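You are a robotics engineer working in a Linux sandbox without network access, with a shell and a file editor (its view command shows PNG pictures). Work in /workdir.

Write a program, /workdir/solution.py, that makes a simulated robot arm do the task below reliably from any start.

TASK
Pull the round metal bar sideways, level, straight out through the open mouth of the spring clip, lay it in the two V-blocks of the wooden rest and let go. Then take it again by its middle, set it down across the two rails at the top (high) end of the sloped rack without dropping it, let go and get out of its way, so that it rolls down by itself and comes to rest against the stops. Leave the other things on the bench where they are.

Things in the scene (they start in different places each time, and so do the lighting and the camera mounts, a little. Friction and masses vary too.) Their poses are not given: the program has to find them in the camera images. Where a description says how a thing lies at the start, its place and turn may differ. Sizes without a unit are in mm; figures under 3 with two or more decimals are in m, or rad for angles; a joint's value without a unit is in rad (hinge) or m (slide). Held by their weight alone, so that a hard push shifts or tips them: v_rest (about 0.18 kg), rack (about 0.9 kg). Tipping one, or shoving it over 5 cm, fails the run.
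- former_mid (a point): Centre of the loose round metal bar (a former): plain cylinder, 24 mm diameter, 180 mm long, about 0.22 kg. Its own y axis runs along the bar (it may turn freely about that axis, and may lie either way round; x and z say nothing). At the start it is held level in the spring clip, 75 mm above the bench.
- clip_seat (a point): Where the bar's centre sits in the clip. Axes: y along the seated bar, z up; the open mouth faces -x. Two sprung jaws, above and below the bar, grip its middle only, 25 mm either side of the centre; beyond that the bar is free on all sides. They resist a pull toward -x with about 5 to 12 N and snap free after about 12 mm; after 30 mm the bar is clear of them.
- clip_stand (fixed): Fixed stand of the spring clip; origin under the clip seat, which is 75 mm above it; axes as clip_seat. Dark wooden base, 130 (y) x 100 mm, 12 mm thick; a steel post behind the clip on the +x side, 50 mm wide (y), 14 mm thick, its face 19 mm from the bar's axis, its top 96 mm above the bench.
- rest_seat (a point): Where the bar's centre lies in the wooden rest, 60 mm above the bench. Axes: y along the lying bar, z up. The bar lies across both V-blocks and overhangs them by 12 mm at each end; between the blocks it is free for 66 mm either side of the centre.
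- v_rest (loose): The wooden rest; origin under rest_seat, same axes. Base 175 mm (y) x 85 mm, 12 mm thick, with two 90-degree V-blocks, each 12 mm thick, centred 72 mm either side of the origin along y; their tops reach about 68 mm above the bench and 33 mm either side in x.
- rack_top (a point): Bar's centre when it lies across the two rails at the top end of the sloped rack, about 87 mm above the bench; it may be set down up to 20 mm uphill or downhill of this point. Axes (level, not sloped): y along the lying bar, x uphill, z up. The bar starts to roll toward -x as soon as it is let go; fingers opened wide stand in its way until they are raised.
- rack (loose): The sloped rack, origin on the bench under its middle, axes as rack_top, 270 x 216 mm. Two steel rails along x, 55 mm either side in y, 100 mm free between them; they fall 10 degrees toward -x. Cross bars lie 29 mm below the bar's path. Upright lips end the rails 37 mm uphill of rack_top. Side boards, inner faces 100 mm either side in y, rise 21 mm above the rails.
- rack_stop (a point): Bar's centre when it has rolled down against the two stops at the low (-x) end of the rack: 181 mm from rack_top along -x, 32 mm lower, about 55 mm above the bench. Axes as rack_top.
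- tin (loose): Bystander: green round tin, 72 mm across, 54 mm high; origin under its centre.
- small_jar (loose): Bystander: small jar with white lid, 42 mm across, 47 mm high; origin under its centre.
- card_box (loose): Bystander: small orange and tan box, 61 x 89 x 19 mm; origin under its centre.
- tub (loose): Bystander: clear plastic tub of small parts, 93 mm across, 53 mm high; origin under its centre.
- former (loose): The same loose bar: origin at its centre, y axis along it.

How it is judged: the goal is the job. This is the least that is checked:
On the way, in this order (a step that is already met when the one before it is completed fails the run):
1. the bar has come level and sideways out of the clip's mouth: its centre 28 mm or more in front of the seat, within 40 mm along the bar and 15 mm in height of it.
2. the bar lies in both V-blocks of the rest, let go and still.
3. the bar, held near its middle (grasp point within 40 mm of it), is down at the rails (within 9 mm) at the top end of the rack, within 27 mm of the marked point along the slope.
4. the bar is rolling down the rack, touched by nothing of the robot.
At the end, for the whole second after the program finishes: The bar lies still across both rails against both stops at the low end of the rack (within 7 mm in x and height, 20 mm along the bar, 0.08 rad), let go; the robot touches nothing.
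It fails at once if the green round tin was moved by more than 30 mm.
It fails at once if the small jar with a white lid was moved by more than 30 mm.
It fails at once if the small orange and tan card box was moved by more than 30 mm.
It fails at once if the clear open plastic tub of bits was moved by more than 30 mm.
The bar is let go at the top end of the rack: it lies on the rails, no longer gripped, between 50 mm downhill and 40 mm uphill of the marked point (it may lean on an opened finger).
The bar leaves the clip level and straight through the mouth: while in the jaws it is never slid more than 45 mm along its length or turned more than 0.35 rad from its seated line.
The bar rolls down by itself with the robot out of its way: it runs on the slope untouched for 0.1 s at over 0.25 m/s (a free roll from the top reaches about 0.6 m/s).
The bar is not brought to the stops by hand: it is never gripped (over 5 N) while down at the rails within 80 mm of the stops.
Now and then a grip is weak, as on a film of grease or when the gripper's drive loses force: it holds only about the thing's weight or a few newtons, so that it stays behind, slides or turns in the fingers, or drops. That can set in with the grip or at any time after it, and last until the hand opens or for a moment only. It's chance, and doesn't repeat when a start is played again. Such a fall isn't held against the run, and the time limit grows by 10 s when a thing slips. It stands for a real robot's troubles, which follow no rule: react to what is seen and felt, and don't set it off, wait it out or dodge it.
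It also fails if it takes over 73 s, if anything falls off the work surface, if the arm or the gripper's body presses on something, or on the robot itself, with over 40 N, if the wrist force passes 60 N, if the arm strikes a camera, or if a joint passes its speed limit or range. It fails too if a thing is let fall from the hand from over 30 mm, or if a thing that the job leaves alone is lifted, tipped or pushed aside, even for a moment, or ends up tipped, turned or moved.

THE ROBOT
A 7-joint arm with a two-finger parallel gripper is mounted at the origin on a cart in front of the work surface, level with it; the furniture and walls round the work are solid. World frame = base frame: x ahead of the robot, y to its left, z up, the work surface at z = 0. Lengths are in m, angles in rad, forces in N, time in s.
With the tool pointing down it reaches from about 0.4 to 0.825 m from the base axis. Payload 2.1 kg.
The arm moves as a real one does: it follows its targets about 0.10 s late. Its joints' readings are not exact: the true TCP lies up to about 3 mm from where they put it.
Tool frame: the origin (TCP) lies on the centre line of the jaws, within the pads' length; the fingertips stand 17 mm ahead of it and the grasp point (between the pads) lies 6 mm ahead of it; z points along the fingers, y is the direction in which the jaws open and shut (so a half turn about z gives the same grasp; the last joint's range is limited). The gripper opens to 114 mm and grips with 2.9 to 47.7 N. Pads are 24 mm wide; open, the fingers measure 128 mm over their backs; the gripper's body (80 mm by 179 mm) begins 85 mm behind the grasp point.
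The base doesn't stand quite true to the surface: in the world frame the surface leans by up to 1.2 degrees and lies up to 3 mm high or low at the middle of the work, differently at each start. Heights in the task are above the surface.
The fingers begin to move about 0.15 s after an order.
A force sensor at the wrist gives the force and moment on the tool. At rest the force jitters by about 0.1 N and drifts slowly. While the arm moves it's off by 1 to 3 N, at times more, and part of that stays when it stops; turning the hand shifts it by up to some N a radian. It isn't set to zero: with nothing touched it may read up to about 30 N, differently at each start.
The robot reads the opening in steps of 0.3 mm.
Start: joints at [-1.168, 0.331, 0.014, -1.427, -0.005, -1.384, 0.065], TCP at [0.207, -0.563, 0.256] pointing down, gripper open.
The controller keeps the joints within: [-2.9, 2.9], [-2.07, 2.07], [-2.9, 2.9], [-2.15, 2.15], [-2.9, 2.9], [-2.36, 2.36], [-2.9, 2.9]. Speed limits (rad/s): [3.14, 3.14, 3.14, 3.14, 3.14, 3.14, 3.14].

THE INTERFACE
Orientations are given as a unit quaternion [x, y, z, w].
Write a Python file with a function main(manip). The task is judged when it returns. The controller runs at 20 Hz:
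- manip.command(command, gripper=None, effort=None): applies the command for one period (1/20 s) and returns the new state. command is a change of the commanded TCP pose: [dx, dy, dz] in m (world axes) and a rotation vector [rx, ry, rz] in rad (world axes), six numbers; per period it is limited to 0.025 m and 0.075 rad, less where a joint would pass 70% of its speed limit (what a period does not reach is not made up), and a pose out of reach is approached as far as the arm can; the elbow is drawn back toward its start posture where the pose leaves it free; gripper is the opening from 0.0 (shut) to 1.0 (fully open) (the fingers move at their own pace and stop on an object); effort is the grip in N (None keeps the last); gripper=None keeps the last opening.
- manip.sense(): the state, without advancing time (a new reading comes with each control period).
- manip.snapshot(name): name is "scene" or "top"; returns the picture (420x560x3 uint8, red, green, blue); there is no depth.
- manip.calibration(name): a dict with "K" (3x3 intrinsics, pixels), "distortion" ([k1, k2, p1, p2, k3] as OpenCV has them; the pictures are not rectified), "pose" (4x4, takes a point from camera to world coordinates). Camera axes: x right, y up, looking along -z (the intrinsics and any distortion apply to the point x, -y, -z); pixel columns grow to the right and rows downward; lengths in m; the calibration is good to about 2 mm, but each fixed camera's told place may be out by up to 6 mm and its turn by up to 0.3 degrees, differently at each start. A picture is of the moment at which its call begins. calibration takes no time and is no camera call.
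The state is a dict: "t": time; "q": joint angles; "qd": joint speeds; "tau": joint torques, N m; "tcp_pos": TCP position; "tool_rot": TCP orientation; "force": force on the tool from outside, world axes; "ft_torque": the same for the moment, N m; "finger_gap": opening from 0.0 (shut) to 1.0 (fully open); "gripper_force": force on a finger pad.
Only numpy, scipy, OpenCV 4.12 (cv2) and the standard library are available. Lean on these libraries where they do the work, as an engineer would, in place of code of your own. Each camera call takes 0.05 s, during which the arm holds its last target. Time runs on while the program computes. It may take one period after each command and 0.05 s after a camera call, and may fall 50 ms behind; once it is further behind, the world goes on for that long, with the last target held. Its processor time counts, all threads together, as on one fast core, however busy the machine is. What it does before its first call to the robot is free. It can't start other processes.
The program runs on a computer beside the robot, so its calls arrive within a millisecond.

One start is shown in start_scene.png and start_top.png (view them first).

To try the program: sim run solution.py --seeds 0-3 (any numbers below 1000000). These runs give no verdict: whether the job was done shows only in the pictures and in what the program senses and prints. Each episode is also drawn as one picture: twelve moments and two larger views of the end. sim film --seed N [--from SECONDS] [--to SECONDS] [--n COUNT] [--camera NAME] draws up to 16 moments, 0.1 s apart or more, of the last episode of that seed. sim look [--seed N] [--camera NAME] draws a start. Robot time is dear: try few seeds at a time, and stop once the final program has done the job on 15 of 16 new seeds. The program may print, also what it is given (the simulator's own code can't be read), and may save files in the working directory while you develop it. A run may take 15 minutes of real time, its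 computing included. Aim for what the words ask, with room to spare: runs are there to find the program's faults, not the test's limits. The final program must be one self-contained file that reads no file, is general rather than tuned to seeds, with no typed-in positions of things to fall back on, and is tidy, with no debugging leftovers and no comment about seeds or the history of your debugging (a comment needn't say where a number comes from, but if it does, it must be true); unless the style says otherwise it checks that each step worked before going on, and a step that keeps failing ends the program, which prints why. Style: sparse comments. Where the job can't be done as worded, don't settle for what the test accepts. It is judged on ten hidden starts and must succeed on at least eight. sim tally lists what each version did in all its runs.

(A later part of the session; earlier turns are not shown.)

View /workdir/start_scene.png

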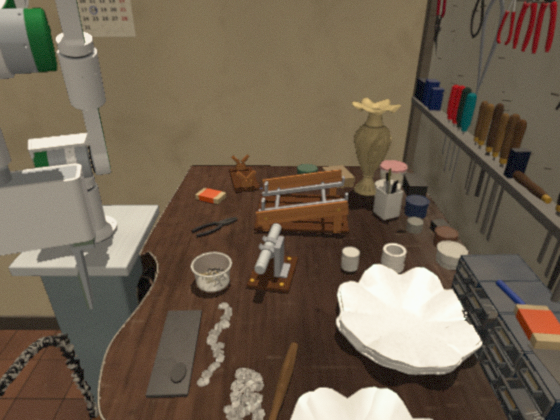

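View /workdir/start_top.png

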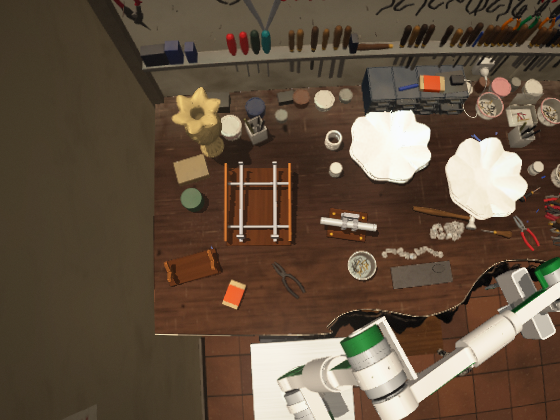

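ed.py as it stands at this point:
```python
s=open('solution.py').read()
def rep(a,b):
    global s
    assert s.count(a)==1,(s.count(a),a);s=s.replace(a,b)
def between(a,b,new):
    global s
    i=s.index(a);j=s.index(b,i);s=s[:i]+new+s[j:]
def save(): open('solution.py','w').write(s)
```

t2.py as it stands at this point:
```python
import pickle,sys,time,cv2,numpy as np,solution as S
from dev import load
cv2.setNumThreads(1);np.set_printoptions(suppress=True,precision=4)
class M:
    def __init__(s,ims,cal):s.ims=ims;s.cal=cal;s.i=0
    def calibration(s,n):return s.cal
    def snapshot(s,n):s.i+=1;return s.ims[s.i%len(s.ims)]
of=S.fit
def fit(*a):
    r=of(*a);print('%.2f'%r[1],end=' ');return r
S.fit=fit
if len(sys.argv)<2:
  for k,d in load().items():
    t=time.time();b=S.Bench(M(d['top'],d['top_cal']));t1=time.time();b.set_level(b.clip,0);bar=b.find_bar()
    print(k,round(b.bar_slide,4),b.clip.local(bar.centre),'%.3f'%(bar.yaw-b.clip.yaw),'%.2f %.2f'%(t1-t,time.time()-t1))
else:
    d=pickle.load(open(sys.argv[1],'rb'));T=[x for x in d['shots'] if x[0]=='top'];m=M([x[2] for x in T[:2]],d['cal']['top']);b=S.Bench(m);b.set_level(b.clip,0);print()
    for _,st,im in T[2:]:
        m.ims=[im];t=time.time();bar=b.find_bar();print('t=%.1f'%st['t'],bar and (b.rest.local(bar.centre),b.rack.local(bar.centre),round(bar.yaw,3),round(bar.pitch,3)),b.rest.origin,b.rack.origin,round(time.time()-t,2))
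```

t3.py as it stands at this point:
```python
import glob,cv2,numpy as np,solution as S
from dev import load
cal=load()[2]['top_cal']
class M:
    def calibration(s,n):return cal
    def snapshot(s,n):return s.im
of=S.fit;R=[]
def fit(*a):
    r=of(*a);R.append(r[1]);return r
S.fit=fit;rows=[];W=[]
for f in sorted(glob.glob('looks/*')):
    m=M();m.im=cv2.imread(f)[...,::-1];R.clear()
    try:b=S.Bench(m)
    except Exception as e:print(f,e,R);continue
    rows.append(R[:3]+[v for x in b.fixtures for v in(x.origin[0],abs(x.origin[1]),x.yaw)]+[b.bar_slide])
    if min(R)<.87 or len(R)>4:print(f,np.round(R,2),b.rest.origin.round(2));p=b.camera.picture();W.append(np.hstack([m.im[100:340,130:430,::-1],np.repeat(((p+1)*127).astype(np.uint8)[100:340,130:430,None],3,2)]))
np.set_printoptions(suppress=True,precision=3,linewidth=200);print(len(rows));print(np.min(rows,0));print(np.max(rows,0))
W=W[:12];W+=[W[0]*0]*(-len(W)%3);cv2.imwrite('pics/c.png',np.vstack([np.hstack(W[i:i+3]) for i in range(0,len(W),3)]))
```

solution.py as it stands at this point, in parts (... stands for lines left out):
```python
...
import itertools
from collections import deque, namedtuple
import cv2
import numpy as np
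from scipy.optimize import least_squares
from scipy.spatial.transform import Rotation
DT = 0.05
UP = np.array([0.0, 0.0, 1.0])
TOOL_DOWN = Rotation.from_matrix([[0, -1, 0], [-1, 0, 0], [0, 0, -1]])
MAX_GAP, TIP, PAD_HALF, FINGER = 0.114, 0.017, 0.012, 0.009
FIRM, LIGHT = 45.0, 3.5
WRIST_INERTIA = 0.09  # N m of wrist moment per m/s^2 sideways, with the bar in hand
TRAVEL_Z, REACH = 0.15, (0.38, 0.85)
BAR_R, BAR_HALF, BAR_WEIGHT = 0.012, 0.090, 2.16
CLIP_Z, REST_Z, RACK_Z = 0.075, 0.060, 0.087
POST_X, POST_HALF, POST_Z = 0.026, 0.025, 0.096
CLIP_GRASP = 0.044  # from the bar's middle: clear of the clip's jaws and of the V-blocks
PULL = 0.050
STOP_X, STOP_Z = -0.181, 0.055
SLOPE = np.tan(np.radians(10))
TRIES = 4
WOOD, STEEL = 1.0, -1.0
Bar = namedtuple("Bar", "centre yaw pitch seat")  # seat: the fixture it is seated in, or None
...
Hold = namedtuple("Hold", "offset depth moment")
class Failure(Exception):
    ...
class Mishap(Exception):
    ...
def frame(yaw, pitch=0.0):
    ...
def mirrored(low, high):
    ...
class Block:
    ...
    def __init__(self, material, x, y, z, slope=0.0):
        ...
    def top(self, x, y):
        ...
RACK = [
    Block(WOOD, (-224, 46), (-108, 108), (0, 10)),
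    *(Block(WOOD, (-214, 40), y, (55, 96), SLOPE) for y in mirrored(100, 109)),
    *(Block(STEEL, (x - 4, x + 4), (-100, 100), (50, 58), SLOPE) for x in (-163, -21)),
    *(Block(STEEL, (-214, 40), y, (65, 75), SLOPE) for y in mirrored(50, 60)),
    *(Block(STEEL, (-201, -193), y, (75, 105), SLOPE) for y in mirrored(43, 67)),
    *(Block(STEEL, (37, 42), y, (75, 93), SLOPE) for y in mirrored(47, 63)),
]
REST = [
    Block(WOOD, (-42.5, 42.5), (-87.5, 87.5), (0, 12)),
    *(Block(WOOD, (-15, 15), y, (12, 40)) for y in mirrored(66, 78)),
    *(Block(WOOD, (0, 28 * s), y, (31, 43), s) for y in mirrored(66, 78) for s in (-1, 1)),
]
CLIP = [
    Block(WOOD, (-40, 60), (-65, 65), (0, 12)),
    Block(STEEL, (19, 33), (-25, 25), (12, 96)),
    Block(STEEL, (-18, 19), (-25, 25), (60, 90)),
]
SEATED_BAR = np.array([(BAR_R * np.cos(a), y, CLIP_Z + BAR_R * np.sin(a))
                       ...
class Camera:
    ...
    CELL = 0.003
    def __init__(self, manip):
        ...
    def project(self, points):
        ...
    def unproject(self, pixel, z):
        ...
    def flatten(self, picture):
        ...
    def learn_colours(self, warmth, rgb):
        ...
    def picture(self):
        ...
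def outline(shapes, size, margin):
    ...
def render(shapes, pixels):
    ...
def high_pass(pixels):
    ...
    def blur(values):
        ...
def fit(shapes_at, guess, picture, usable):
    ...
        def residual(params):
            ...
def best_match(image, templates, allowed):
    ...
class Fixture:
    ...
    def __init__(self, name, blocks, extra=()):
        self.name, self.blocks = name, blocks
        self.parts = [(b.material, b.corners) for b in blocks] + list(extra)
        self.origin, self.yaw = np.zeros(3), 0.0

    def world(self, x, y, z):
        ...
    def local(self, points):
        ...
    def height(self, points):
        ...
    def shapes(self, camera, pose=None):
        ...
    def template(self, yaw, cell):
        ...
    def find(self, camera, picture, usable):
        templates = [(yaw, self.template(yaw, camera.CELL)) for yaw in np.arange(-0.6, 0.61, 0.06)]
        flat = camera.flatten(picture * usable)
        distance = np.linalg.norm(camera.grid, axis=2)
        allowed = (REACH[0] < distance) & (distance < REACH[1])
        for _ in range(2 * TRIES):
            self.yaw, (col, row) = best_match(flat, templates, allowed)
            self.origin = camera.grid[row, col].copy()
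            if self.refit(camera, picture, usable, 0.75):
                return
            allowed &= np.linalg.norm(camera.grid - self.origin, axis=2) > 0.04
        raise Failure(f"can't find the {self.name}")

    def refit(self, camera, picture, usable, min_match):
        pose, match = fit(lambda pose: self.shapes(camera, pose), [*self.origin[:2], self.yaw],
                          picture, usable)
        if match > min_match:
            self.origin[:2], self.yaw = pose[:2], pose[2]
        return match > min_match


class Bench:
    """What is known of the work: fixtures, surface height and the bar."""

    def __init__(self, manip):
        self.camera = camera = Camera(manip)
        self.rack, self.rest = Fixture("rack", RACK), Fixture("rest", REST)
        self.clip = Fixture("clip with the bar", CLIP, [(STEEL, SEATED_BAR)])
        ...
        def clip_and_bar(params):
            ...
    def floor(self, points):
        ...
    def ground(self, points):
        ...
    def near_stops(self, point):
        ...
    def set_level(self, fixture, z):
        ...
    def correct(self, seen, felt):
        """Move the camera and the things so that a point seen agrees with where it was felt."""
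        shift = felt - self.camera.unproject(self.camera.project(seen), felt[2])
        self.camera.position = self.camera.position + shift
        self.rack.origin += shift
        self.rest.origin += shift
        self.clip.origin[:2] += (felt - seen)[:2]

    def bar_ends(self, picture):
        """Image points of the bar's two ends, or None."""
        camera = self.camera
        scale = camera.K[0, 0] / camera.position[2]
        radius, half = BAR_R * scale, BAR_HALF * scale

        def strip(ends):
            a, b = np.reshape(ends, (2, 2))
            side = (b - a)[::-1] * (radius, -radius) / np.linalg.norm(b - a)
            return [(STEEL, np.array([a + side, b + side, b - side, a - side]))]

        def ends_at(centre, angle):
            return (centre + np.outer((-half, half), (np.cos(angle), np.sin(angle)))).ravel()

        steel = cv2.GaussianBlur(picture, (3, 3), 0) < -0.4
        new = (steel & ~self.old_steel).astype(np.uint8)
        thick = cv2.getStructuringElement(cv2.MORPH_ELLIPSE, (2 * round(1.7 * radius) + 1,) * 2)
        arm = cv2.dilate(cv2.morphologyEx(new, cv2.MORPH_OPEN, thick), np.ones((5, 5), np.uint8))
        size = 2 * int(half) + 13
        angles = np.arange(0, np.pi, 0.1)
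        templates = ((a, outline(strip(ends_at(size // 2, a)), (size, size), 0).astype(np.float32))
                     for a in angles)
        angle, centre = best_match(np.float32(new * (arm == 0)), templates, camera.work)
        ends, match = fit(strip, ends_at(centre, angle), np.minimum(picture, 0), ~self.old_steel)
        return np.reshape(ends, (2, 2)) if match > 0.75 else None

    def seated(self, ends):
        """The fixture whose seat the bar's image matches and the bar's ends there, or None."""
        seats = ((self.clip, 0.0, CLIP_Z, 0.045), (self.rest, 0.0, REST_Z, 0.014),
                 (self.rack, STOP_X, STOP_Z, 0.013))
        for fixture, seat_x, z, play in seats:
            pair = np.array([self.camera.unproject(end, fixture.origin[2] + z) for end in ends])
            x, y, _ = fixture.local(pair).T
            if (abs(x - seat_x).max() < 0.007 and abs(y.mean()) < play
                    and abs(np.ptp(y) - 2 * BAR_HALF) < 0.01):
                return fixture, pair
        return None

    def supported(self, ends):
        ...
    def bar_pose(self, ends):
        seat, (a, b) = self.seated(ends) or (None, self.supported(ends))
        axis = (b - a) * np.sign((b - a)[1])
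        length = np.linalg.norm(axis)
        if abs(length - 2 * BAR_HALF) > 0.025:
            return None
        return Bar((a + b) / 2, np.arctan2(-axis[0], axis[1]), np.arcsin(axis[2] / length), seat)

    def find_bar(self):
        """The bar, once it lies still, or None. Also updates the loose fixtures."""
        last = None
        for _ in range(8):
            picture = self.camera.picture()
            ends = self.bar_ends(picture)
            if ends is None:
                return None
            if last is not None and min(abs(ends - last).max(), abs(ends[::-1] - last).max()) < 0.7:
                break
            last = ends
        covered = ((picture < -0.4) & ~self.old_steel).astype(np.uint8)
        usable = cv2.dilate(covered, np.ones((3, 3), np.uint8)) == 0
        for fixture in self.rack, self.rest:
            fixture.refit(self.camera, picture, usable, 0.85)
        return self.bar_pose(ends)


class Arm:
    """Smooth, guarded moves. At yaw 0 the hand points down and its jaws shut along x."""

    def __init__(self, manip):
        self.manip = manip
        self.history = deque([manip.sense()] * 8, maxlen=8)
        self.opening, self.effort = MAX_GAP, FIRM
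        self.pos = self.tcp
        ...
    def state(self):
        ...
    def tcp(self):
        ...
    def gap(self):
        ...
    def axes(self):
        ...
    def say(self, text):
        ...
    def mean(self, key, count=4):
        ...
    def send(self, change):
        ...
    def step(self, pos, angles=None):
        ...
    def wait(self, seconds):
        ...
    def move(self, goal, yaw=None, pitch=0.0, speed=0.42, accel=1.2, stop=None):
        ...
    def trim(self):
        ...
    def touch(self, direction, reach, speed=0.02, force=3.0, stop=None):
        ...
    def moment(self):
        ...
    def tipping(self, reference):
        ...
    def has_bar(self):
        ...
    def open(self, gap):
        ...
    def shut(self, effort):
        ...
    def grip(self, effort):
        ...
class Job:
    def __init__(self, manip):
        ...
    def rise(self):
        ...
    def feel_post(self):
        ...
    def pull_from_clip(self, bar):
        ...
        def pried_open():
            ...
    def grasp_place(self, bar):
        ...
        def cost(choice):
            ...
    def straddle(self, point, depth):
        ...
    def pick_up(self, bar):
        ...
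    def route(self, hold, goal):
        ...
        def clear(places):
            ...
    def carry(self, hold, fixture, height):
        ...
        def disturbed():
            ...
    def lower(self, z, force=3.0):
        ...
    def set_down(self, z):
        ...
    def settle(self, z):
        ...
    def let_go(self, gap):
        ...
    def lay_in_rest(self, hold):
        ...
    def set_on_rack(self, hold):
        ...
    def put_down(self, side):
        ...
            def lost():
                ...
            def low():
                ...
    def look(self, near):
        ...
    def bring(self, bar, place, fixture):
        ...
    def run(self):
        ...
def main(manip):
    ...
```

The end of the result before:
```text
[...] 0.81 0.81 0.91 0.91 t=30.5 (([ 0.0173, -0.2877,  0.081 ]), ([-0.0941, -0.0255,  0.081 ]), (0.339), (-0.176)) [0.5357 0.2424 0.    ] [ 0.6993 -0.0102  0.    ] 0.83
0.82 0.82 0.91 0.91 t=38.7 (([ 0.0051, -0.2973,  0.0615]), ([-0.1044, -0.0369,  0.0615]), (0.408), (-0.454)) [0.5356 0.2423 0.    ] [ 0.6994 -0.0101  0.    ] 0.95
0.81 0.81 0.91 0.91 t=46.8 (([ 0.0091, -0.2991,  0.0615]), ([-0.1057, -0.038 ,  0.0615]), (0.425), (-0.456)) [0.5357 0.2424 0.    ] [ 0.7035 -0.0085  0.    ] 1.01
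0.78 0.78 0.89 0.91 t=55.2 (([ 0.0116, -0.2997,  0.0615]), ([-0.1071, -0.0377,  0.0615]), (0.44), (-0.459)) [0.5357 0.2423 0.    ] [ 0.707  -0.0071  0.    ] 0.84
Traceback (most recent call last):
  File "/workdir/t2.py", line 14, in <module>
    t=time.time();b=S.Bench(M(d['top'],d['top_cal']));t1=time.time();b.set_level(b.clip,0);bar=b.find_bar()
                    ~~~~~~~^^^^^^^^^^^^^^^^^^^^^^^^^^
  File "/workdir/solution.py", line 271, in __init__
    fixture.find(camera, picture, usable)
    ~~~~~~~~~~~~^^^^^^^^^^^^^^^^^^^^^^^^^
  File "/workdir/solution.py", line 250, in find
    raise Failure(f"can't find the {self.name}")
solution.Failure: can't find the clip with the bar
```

```bash
cd /workdir; python3 - <<'E'
from ed import *
between("        for _ in range(2 * TRIES):\n            self.yaw","class Bench:",'''        for _ in range(2):
            yaw, (col, row) = best_match(flat, templates, allowed)
            place = camera.grid[row, col]
            pose, match = fit(lambda p: self.shapes(camera, p), [*place[:2], yaw], picture, usable)
            if match > self.match:
                self.origin[:2], self.yaw, self.match = pose[:2], pose[2], match
            allowed &= np.linalg.norm(camera.grid - place, axis=2) > 0.04
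        if self.match < 0.6:
            raise Failure(f"can't find the {self.name}")

    def refit(self, camera, picture, usable):
        """Follow a small shift, if the thing is seen about as well as at first."""
        pose, match = fit(lambda p: self.shapes(camera, p), [*self.origin[:2], self.yaw],
                          picture, usable)
        if match > self.match - 0.12:
            self.origin[:2], self.yaw = pose[:2], pose[2]


''')
rep("self.origin, self.yaw = np.zeros(3), 0.0","self.origin, self.yaw, self.match = np.zeros(3), 0.0, 0.0")
between("    def find_bar(self):","class Arm:",'''    def find_bar(self):
        """The bar, once it lies still, or None. Also updates the loose fixtures."""
        camera = self.camera
        picture = camera.picture()
        covered = np.uint8((picture < -0.4) & ~self.old_steel)
        usable = cv2.dilate(covered, np.ones((3, 3), np.uint8)) == 0
        for fixture in self.rack, self.rest:
            fixture.refit(camera, picture, usable)
        rails = [shape for shape in self.rack.shapes(camera) if shape[0] == STEEL]
        other_steel = self.old_steel | outline(rails, picture.shape, 0)
        ends = self.bar_ends(picture, other_steel)
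        for _ in range(8):
            if ends is None:
                return None
            last, ends = ends, self.bar_ends(camera.picture(), other_steel)
            if ends is not None and min(abs(ends - last).max(), abs(ends[::-1] - last).max()) < 0.7:
                return self.bar_pose(ends)
        return None


''')
rep("def bar_ends(self, picture):","def bar_ends(self, picture, other_steel):")
rep("new = (steel & ~self.old_steel).astype(np.uint8)","new = np.uint8(steel & ~other_steel)")
rep("np.minimum(picture, 0), ~self.old_steel)","np.minimum(picture, 0), ~other_steel)")
rep("if match > 0.75 else None","if match > 0.7 else None")
save()
E
sed -i 's/if min(R)<.87 or len(R)>4:/if min(x.match for x in b.fixtures)<.74:/; s/R\[:3\]+/[x.match for x in b.fixtures]+/' t3.py
export OMP_NUM_THREADS=1; python3 t3.py > o3 & python3 t2.py | cut -c55-; for f in 19450290 18641547 19104949 19555649; do python3 t2.py data/r_$f.pkl | sed 's/np.float64//g; s/array//g' | awk 'NR%2==0'; done; wait; cat o3; rm o3
```

```text
 0 -0.0025 [ 0.0001 -0.0017  0.075 ] -0.001 1.56 1.22
 1 0.0013 [-0.0007  0.0009  0.075 ] -0.002 1.78 0.93
 2 -0.0026 [-0.0006 -0.0031  0.075 ] -0.005 1.79 1.17
 4 0.0063 [-0.0003  0.0058  0.075 ] 0.002 1.97 1.14
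 9 0.0069 [-0.0001  0.0078  0.075 ] 0.003 1.23 0.75
 10 0.0029 [0.     0.0025 0.075 ] -0.000 1.24 0.75
 11 -0.005 [-0.0006 -0.0054  0.075 ] 0.001 1.48 1.24
 13 0.0048 [-0.0003  0.0051  0.075 ] 0.003 1.82 1.34
 14 0.0 [-0.0003  0.0006  0.075 ] 0.002 1.89 0.92
 20 -0.0046 [-0.0007 -0.0043  0.075 ] -0.000 1.83 1.15
 1001 -0.0023 [-0.0008 -0.0035  0.075 ] -0.009 1.23 0.77
0.88 0.89 0.95 0.95 t=20.5 (([-0.    , -0.0019,  0.06  ]), ([-0.1592,  0.2512,  0.06  ]), (0.189), (0.0)) [0.5351 0.242  0.    ] [ 0.6988 -0.0085  0.    ] 0.8
0.91 0.90 0.96 0.96 t=30.7 (([-0.064 , -0.2466,  0.055 ]), ([-0.1822,  0.0001,  0.055 ]), (0.02), (0.0)) [0.5353 0.2424 0.    ] [ 0.6994 -0.0084  0.    ] 0.94
0.88 0.90 0.53 t=44.4 None [0.5353 0.2423 0.    ] [ 0.6908 -0.009   0.    ] 0.46
0.92 0.92 0.94 0.94 t=20.2 (([-0.    ,  0.0048,  0.06  ]), ([-0.1987,  0.3259,  0.06  ]), (-0.29), (-0.0)) [0.5086 0.3371 0.    ] [0.7013 0.0115 0.    ] 0.94
0.93 0.92 0.93 0.93 t=34.1 (([ 0.0973, -0.3067,  0.055 ]), ([-0.184 , -0.0009,  0.055 ]), (-0.022), (0.0)) [0.5098 0.3366 0.    ] [0.6985 0.0116 0.    ] 1.2
0.91 0.92 0.95 0.95 t=47.3 (([ 0.0941, -0.3039,  0.055 ]), ([-0.1839,  0.0026,  0.055 ]), (-0.016), (0.0)) [0.5098 0.3366 0.    ] [0.6958 0.0117 0.    ] 0.8
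0.92 0.92 0.95 0.95 t=60.6 (([ 0.0931, -0.3065,  0.055 ]), ([-0.183 ,  0.0005,  0.055 ]), (-0.017), (0.0)) [0.5098 0.3366 0.    ] [0.6929 0.0117 0.    ] 0.77
0.93 0.92 0.94 0.94 t=20.5 (([-0.0347,  0.2892,  0.0435]), ([-0.1915, -0.0232,  0.0435]), (0.473), (-0.35)) [ 0.5631 -0.2778  0.    ] [ 0.6509 -0.0117  0.    ] 1.23
0.93 0.93 0.94 0.94 t=35.6 (([ 0.0003, -0.0036,  0.06  ]), ([-0.0461, -0.2796,  0.06  ]), (0.249), (0.0)) [ 0.5633 -0.2781  0.    ] [ 0.6509 -0.0116  0.    ] 0.77
0.93 0.92 0.92 0.92 t=49.8 (([-0.0234,  0.3093,  0.055 ]), ([-0.1828,  0.002 ,  0.055 ]), (-0.148), (-0.0)) [ 0.5636 -0.2774  0.    ] [ 0.6484 -0.0113  0.    ] 0.82
0.92 0.00 0.95 0.95 t=18.4 (([ 0.0235, -0.4097,  0.012 ]), ([-0.2629, -0.1261,  0.012 ]), (-0.236), (-0.0)) [0.4958 0.231  0.    ] [ 0.6832 -0.0307  0.    ] 0.85
0.92 0.87 0.94 0.94 t=33.5 (([-0.0005, -0.0011,  0.06  ]), ([-0.1731,  0.2734,  0.06  ]), (-0.208), (-0.0)) [0.4933 0.2318 0.    ] [ 0.683  -0.0308  0.    ] 0.8
0.93 0.88 0.32 t=47.7 None [0.4903 0.2318 0.    ] [ 0.6812 -0.0307  0.    ] 0.59
looks/top_1001.png [0.9  0.45 0.72 0.42 0.91 0.55 0.72] [0.45 0.33 0.  ]
looks/top_173.png [0.88 0.46 0.84 0.56 0.69 0.42 0.84] [ 0.53 -0.25  0.  ]
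221
[ 0.845  0.721  0.69   0.596  0.    -0.255  0.343  0.149 -0.397  0.368  0.165 -0.358 -0.008]
[0.938 0.903 0.96  0.732 0.13  0.221 0.627 0.374 0.285 0.645 0.383 0.37  0.006]
```

```bash
cd /workdir; cat > t6.py <<'E'
import pickle,sys,cv2,numpy as np,solution as S
class M:
    def calibration(s,n):return s.cal
    def snapshot(s,n):return s.im
W=[]
for f in('19450290','19555649'):
    d=pickle.load(open(f'data/r_{f}.pkl','rb'));m=M();m.cal=d['cal']['top'];m.im=d['shots'][0][2];b=S.Bench(m);b.set_level(b.clip,0);m.im=d['shots'][-1][2]
    ob=S.best_match
    def bm(i,t,a):
        r=ob(i,t,a);v=cv2.cvtColor((i*255).astype(np.uint8),cv2.COLOR_GRAY2BGR);cv2.circle(v,r[1],3,(0,0,255),-1);W.append(np.hstack([m.im[...,::-1],v]));return r
    S.best_match=bm;b.find_bar();S.best_match=ob
cv2.imwrite('pics/c.png',cv2.resize(np.vstack(W),None,fx=1.5,fy=1.5))
E
python3 t6.py
```

View /workdir/pics/c.png

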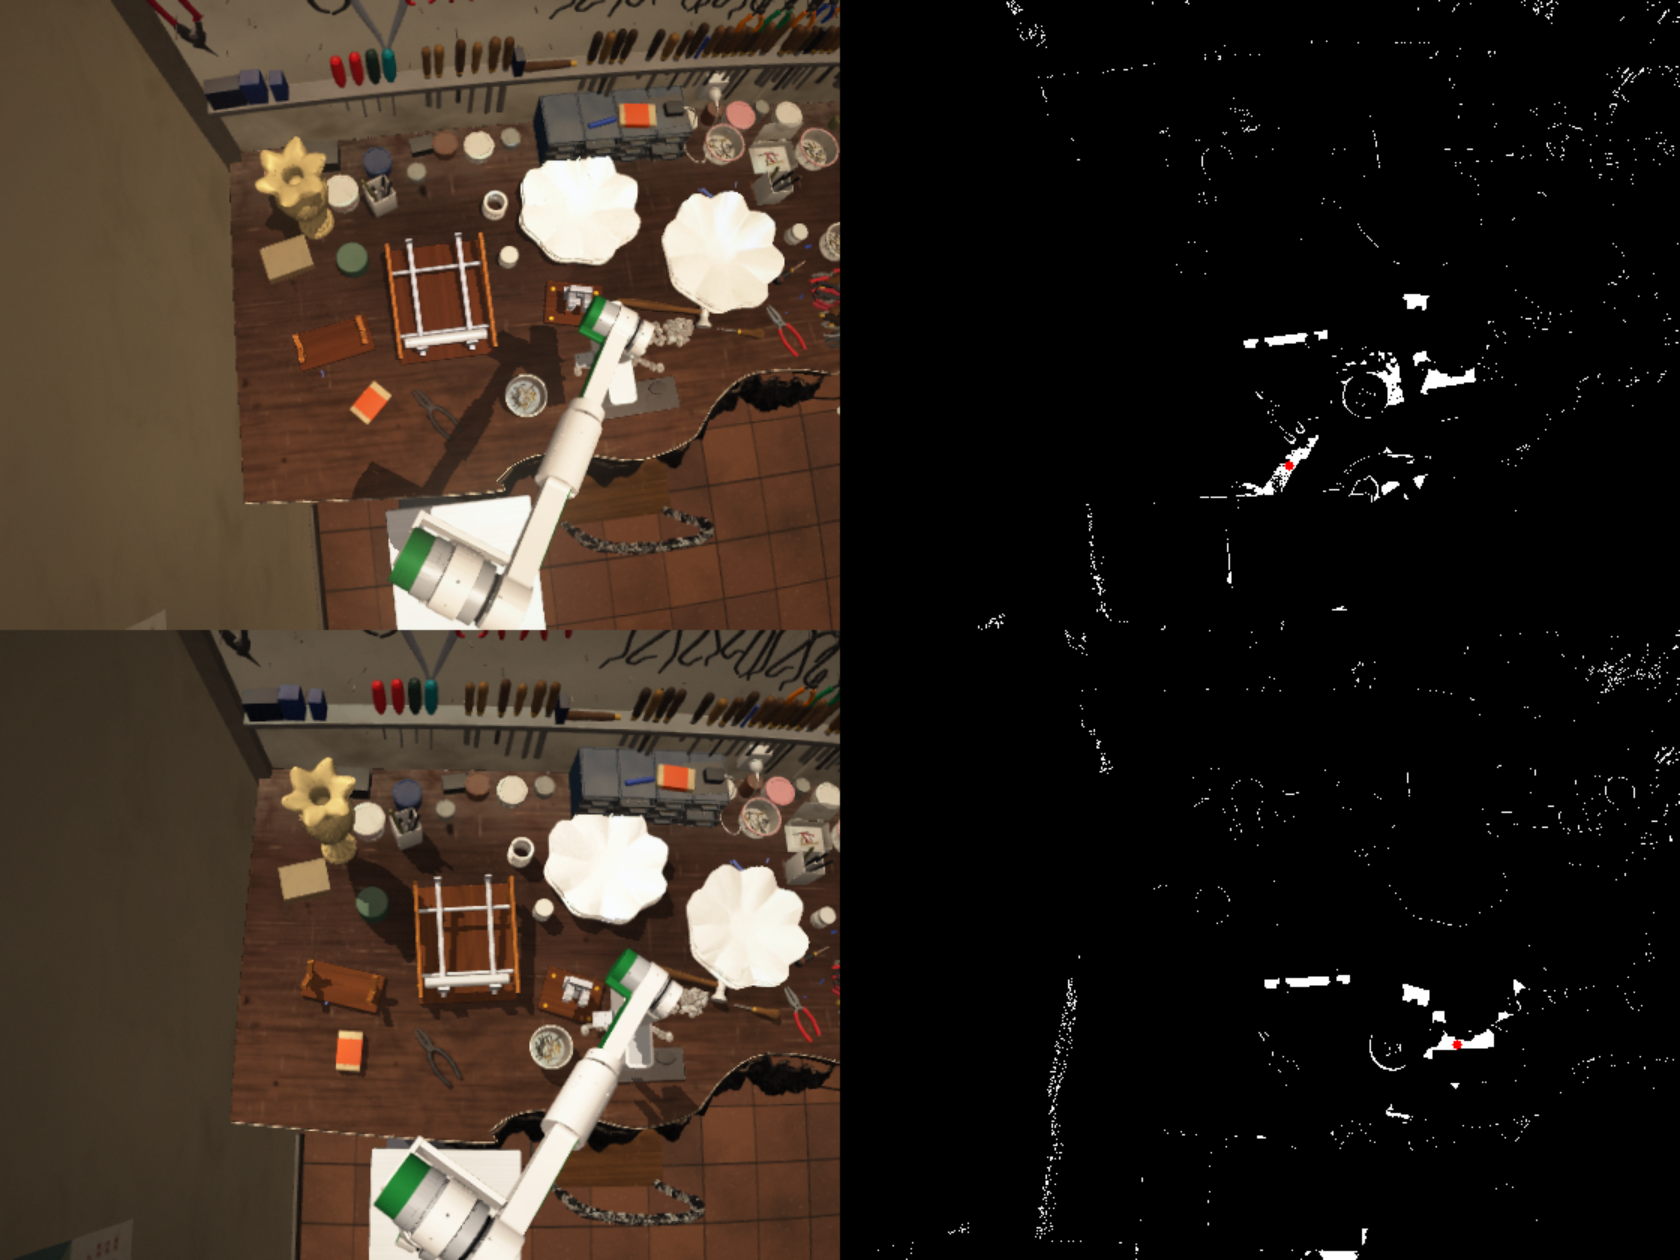

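```bash
cd /workdir; python3 - <<'E'
from ed import *
between("        steel = cv2.GaussianBlur(picture, (3, 3), 0)","    def seated(",'''        steel = cv2.GaussianBlur(picture, (3, 3), 0) < -0.6
        thick = cv2.getStructuringElement(cv2.MORPH_ELLIPSE, (2 * round(2.2 * radius) + 1,) * 2)
        bulky = cv2.morphologyEx(np.uint8(steel), cv2.MORPH_OPEN, thick) > 0
        evidence = np.float32(steel & ~bulky & ~other_steel)
        size = 2 * int(half) + 13
        templates = [(a, np.float32(outline(strip(ends_at(size // 2, a)), (size, size), 0)))
                     for a in np.arange(0, np.pi, 0.15)]
        allowed, best, best_ends = camera.work.copy(), 0.7, None
        for _ in range(TRIES):
            angle, centre = best_match(evidence, templates, allowed)
            guess = ends_at(centre, angle)
            ends, match = fit(strip, guess, np.minimum(picture, 0), ~other_steel)
            if match > best and steel[outline(strip(ends), steel.shape, 0)].mean() > 0.6:
                best, best_ends = match, np.reshape(ends, (2, 2))
            if best > 0.85:
                break
            allowed &= ~outline(strip(guess), steel.shape, 10)
        return best_ends

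''')
save()
E
export OMP_NUM_THREADS=1; python3 t2.py | cut -c40-; ls data/r_* | xargs -P4 -I{} sh -c "python3 t2.py {} | sed 's/np.float64//g; s/array//g' | awk 'NR%2==0' | cut -c10-140 > {}.txt"; cat data/*.txt; rm data/*.txt
```

```text
 0.87 0.86 0.86 0 -0.0025 [-0.     -0.0018  0.075 ] -0.001 1.50 0.90
 0.87 0.85 0.85 0.60 0.50 0.25 1 0.0013 [-0.0007  0.0009  0.075 ] -0.002 1.84 1.93
 0.91 0.85 0.85 0.53 0.31 0.24 2 -0.0026 [-0.0006 -0.0031  0.075 ] -0.005 1.88 1.41
 0.94 0.86 0.87 4 0.0063 [-0.0003  0.0058  0.075 ] 0.002 1.75 0.97
 0.92 0.86 0.86 9 0.0069 [-0.0001  0.0078  0.075 ] 0.003 1.44 0.58
 0.91 0.88 0.88 10 0.0029 [0.     0.0025 0.075 ] -0.000 1.46 0.56
 0.88 0.87 0.87 11 -0.005 [-0.0006 -0.0054  0.075 ] 0.001 1.30 0.67
 0.84 0.86 0.87 13 0.0048 [-0.0003  0.0051  0.075 ] 0.003 1.41 0.81
 0.90 0.87 0.87 14 0.0 [-0.0003  0.0007  0.075 ] 0.002 1.41 0.64
 0.76 0.86 0.86 20 -0.0046 [-0.0006 -0.0042  0.075 ] -0.000 1.31 0.60
 0.91 0.83 0.18 0.51 0.16 0.83 0.19 0.51 0.16 1001 -0.0023 [-0.0008 -0.0035  0.075 ] -0.009 1.45 2.25
 0.75 0.22 0.25 0.31 0.75 0.22 0.25 0.31 t=13.7 None [ 0.4891 -0.2986  0.    ] [ 0.6962 -0.0815  0.    ] 3.41
 0.26 0.55 0.26 0.42 t=17.5 None [ 0.4891 -0.2987  0.    ] [ 0.6962 -0.0815  0.    ] 1.25
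 0.47 0.27 0.56 0.24 t=25.9 None [ 0.4888 -0.2993  0.    ] [ 0.6962 -0.0815  0.    ] 1.16
 0.95 0.95 t=33.2 (([0.0592, 0.2295, 0.055 ]), ([-0.1821, -0.004 ,  0.055 ]), (-0.115), (-0.0)) [ 0.486  -0.2991  0.    ] [ 0.6939 
 0.94 0.94 t=20.0 (([-0.0014, -0.0008,  0.06  ]), ([-0.1879,  0.364 ,  0.06  ]), (-0.071), (-0.0)) [0.4905 0.3448 0.    ] [ 0.6873 
 0.94 0.94 t=34.1 (([ 0.0406, -0.3606,  0.055 ]), ([-0.1838,  0.0017,  0.055 ]), (0.022), (-0.0)) [0.4892 0.3447 0.    ] [ 0.6852 -
 0.95 0.95 t=19.4 (([ 0.0009, -0.0012,  0.06  ]), ([-0.2264,  0.2678,  0.06  ]), (-0.195), (-0.0)) [0.4409 0.3137 0.    ] [0.6609 0
 0.92 0.92 t=34.5 (([ 0.2176, -0.2492,  0.0765]), ([-0.0611, -0.0168,  0.0765]), (-0.144), (0.019)) [0.4431 0.3131 0.    ] [0.667  
 0.92 0.92 t=36.3 (([ 0.2178, -0.2489,  0.0765]), ([-0.0611, -0.0168,  0.0765]), (-0.144), (0.019)) [0.4432 0.313  0.    ] [0.667  
 0.92 0.92 t=39.9 (([ 0.2176, -0.249 ,  0.0765]), ([-0.0611, -0.0168,  0.0765]), (-0.144), (0.019)) [0.4432 0.3129 0.    ] [0.667  
 0.94 0.94 t=20.2 (([-0.    ,  0.0048,  0.06  ]), ([-0.1987,  0.3259,  0.06  ]), (-0.29), (-0.0)) [0.5086 0.3371 0.    ] [0.7013 0.
 0.93 0.93 t=34.1 (([ 0.0973, -0.3067,  0.055 ]), ([-0.184 , -0.0009,  0.055 ]), (-0.022), (-0.0)) [0.5098 0.3366 0.    ] [0.6985 0
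 0.95 0.95 t=47.3 (([ 0.0941, -0.3039,  0.055 ]), ([-0.1839,  0.0026,  0.055 ]), (-0.016), (-0.0)) [0.5098 0.3366 0.    ] [0.6958 0
 0.95 0.95 t=60.6 (([ 0.0931, -0.3065,  0.055 ]), ([-0.183 ,  0.0005,  0.055 ]), (-0.017), (-0.0)) [0.5098 0.3366 0.    ] [0.6929 0
 0.94 0.94 t=19.2 (([0.0003, 0.0035, 0.06  ]), ([-0.1675,  0.2994,  0.06  ]), (-0.104), (-0.0)) [0.503  0.2884 0.    ] [ 0.6262 -0.
 0.93 0.93 t=32.8 (([-0.0301, -0.2932,  0.055 ]), ([-0.1829,  0.001 ,  0.055 ]), (-0.144), (-0.0)) [0.5032 0.2877 0.    ] [ 0.6244 
 0.95 0.95 t=19.5 (([ 0.0009, -0.0003,  0.06  ]), ([-0.2251,  0.2683,  0.06  ]), (-0.186), (-0.0)) [0.442  0.3133 0.    ] [0.6609 0
 0.94 0.94 t=33.2 (([ 0.0832, -0.2557,  0.055 ]), ([-0.1824,  0.0018,  0.055 ]), (-0.026), (0.0)) [0.4443 0.3124 0.    ] [0.6576 0.
 0.93 0.93 t=21.8 (([-0.0012,  0.0015,  0.06  ]), ([-0.1137, -0.336 ,  0.06  ]), (0.22), (0.0)) [ 0.5246 -0.2757  0.    ] [0.6613 0
 0.92 0.92 t=35.2 (([0.0267, 0.3467, 0.055 ]), ([-0.1838,  0.003 ,  0.055 ]), (-0.074), (-0.0)) [ 0.5244 -0.2754  0.    ] [0.659  0
 0.93 0.93 t=21.8 (([-0.0008,  0.0017,  0.06  ]), ([-0.1259, -0.2609,  0.06  ]), (-0.289), (-0.0)) [ 0.5877 -0.2675  0.    ] [ 0.71
 0.96 0.96 t=35.7 (([-0.1259,  0.2382,  0.055 ]), ([-0.1826,  0.0015,  0.055 ]), (-0.02), (-0.0)) [ 0.5853 -0.2665  0.    ] [ 0.716
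 0.95 0.95 t=15.2 (([-0.0853, -0.5305,  0.012 ]), ([-0.1472, -0.2934,  0.012 ]), (0.173), (0.0)) [0.6148 0.2476 0.    ] [0.6596 0.0
 0.95 0.95 t=21.9 (([-0.0888, -0.5299,  0.012 ]), ([-0.1473, -0.2934,  0.012 ]), (0.173), (0.0)) [0.6153 0.2476 0.    ] [0.6596 0.0
 0.95 0.95 t=28.5 (([-0.0886, -0.53  ,  0.012 ]), ([-0.1473, -0.2934,  0.012 ]), (0.173), (0.0)) [0.6153 0.2475 0.    ] [0.6597 0.0
 0.95 0.95 t=35.0 (([-0.089 , -0.5297,  0.012 ]), ([-0.1473, -0.2933,  0.012 ]), (0.174), (0.0)) [0.6153 0.2475 0.    ] [0.6596 0.0
 0.94 0.94 t=20.5 (([-0.0347,  0.2892,  0.0435]), ([-0.1915, -0.0232,  0.0435]), (0.473), (-0.35)) [ 0.5631 -0.2778  0.    ] [ 0.65
 0.94 0.94 t=35.6 (([ 0.0003, -0.0036,  0.06  ]), ([-0.0461, -0.2796,  0.06  ]), (0.249), (0.0)) [ 0.5633 -0.2781  0.    ] [ 0.6509
 0.92 0.92 t=49.8 (([-0.0234,  0.3093,  0.055 ]), ([-0.1828,  0.002 ,  0.055 ]), (-0.148), (-0.0)) [ 0.5636 -0.2774  0.    ] [ 0.64
 0.95 0.95 t=20.6 (([ 0.0001, -0.0022,  0.06  ]), ([-0.1592,  0.2512,  0.06  ]), (0.192), (0.0)) [0.5352 0.2422 0.    ] [ 0.6989 -0
 0.89 0.89 t=30.5 (([ 0.0219, -0.2879,  0.0585]), ([-0.0896, -0.0249,  0.0585]), (0.277), (-0.455)) [0.5357 0.2424 0.    ] [ 0.6993
 0.84 0.29 0.16 0.53 0.84 0.29 0.16 0.53 t=38.7 (([ 0.0051, -0.2971,  0.0615]), ([-0.1044, -0.0368,  0.0615]), (0.408), (-0.453)) [
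 0.85 0.29 0.52 0.24 0.85 0.29 0.52 0.24 t=46.8 (([ 0.009 , -0.2988,  0.0615]), ([-0.1058, -0.0376,  0.0615]), (0.425), (-0.454)) [
 0.85 0.29 0.52 0.25 0.85 0.29 0.52 0.25 t=55.2 (([ 0.0114, -0.2992,  0.0615]), ([-0.1074, -0.0373,  0.0615]), (0.443), (-0.457)) [
 0.95 0.95 t=15.5 (([-0.0834, -0.5312,  0.012 ]), ([-0.1465, -0.294 ,  0.012 ]), (0.176), (0.0)) [0.6148 0.2476 0.    ] [0.6596 0.0
 0.91 0.91 t=33.5 (([-0.001 , -0.0004,  0.06  ]), ([-0.0664,  0.238 ,  0.06  ]), (-0.09), (-0.0)) [0.617  0.2482 0.    ] [0.6597 0.
 0.92 0.92 t=48.9 (([-0.1217, -0.2357,  0.055 ]), ([-0.1836,  0.0016,  0.055 ]), (-0.099), (-0.0)) [0.6169 0.2481 0.    ] [0.6574 0
 0.95 0.95 t=20.5 (([-0.    , -0.0019,  0.06  ]), ([-0.1592,  0.2512,  0.06  ]), (0.189), (0.0)) [0.5351 0.242  0.    ] [ 0.6988 -0
 0.96 0.96 t=30.7 (([-0.064 , -0.2466,  0.055 ]), ([-0.1822,  0.0001,  0.055 ]), (0.02), (0.0)) [0.5353 0.2424 0.    ] [ 0.6994 -0.
 0.96 0.96 t=44.4 (([-0.0712, -0.2444,  0.055 ]), ([-0.1816,  0.0008,  0.055 ]), (0.013), (0.0)) [0.5353 0.2423 0.    ] [ 0.6908 -0
 0.97 0.97 t=17.3 (([-0.3001,  0.3615,  0.012 ]), ([-0.2777,  0.1249,  0.012 ]), (-0.136), (-0.0)) [ 0.618  -0.2869  0.    ] [ 0.69
 0.94 0.94 t=33.2 (([-0.0024, -0.0011,  0.06  ]), ([-0.0484, -0.2836,  0.06  ]), (-0.237), (-0.0)) [ 0.6172 -0.2863  0.    ] [ 0.69
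 0.95 0.95 t=49.2 (([-0.17  ,  0.2685,  0.055 ]), ([-0.1827,  0.0037,  0.055 ]), (-0.121), (-0.0)) [ 0.6161 -0.2858  0.    ] [ 0.69
 0.95 0.95 t=23.6 (([-0.137 ,  0.2348,  0.012 ]), ([-0.3019, -0.0713,  0.012 ]), (-0.229), (-0.0)) [ 0.4877 -0.2484  0.    ] [0.716
 0.95 0.95 t=37.5 (([-0.0011,  0.0036,  0.06  ]), ([-0.1932, -0.3163,  0.06  ]), (-0.23), (-0.0)) [ 0.4877 -0.2486  0.    ] [0.7166
 0.93 0.93 t=52.1 (([-0.0225,  0.3184,  0.055 ]), ([-0.1839, -0.0002,  0.055 ]), (-0.123), (-0.0)) [ 0.4857 -0.2475  0.    ] [0.712
 0.95 0.95 t=18.4 (([ 0.0235, -0.4091,  0.012 ]), ([-0.2627, -0.1256,  0.012 ]), (-0.236), (-0.0)) [0.4958 0.231  0.    ] [ 0.6832 
 0.94 0.94 t=33.5 (([-0.0005, -0.0012,  0.06  ]), ([-0.1731,  0.2733,  0.06  ]), (-0.208), (-0.0)) [0.4933 0.2318 0.    ] [ 0.683  
 0.95 0.95 t=47.7 (([ 0.0655, -0.2639,  0.055 ]), ([-0.1827,  0.0033,  0.055 ]), (0.076), (-0.0)) [0.4903 0.2318 0.    ] [ 0.6812 -
 0.95 0.95 t=22.9 (([ 0.0005, -0.0013,  0.06  ]), ([-0.1361, -0.2846,  0.06  ]), (0.269), (0.0)) [ 0.491  -0.2824  0.    ] [ 0.6436
 0.94 0.94 t=35.7 (([ 0.0006, -0.0002,  0.06  ]), ([-0.1384, -0.2837,  0.06  ]), (0.269), (0.0)) [ 0.4889 -0.2826  0.    ] [ 0.6434
 0.93 0.93 t=50.6 (([0.0463, 0.2859, 0.055 ]), ([-0.184 ,  0.0016,  0.055 ]), (-0.058), (-0.0)) [ 0.4875 -0.2827  0.    ] [ 0.6413 
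 0.96 0.96 t=16.4 (([ 0.1518, -0.5158,  0.012 ]), ([-0.1769, -0.2158,  0.012 ]), (-0.258), (-0.0)) [0.5074 0.3375 0.    ] [0.7015 0
 0.94 0.94 t=34.6 (([-0.0001,  0.0042,  0.06  ]), ([-0.1985,  0.3257,  0.06  ]), (-0.279), (-0.0)) [0.5097 0.3378 0.    ] [0.7013 0
 0.92 0.92 t=50.1 (([ 0.0952, -0.3079,  0.055 ]), ([-0.184 , -0.0008,  0.055 ]), (-0.02), (-0.0)) [0.5104 0.3373 0.    ] [0.6985 0.
 0.94 0.94 t=21.4 (([-0.    ,  0.0039,  0.06  ]), ([-0.1995,  0.3256,  0.06  ]), (-0.284), (-0.0)) [0.5079 0.3376 0.    ] [0.7013 0
 0.92 0.92 t=36.2 (([ 0.0961, -0.3075,  0.055 ]), ([-0.184 , -0.0005,  0.055 ]), (-0.021), (-0.0)) [0.508  0.3375 0.    ] [0.6985 0
```

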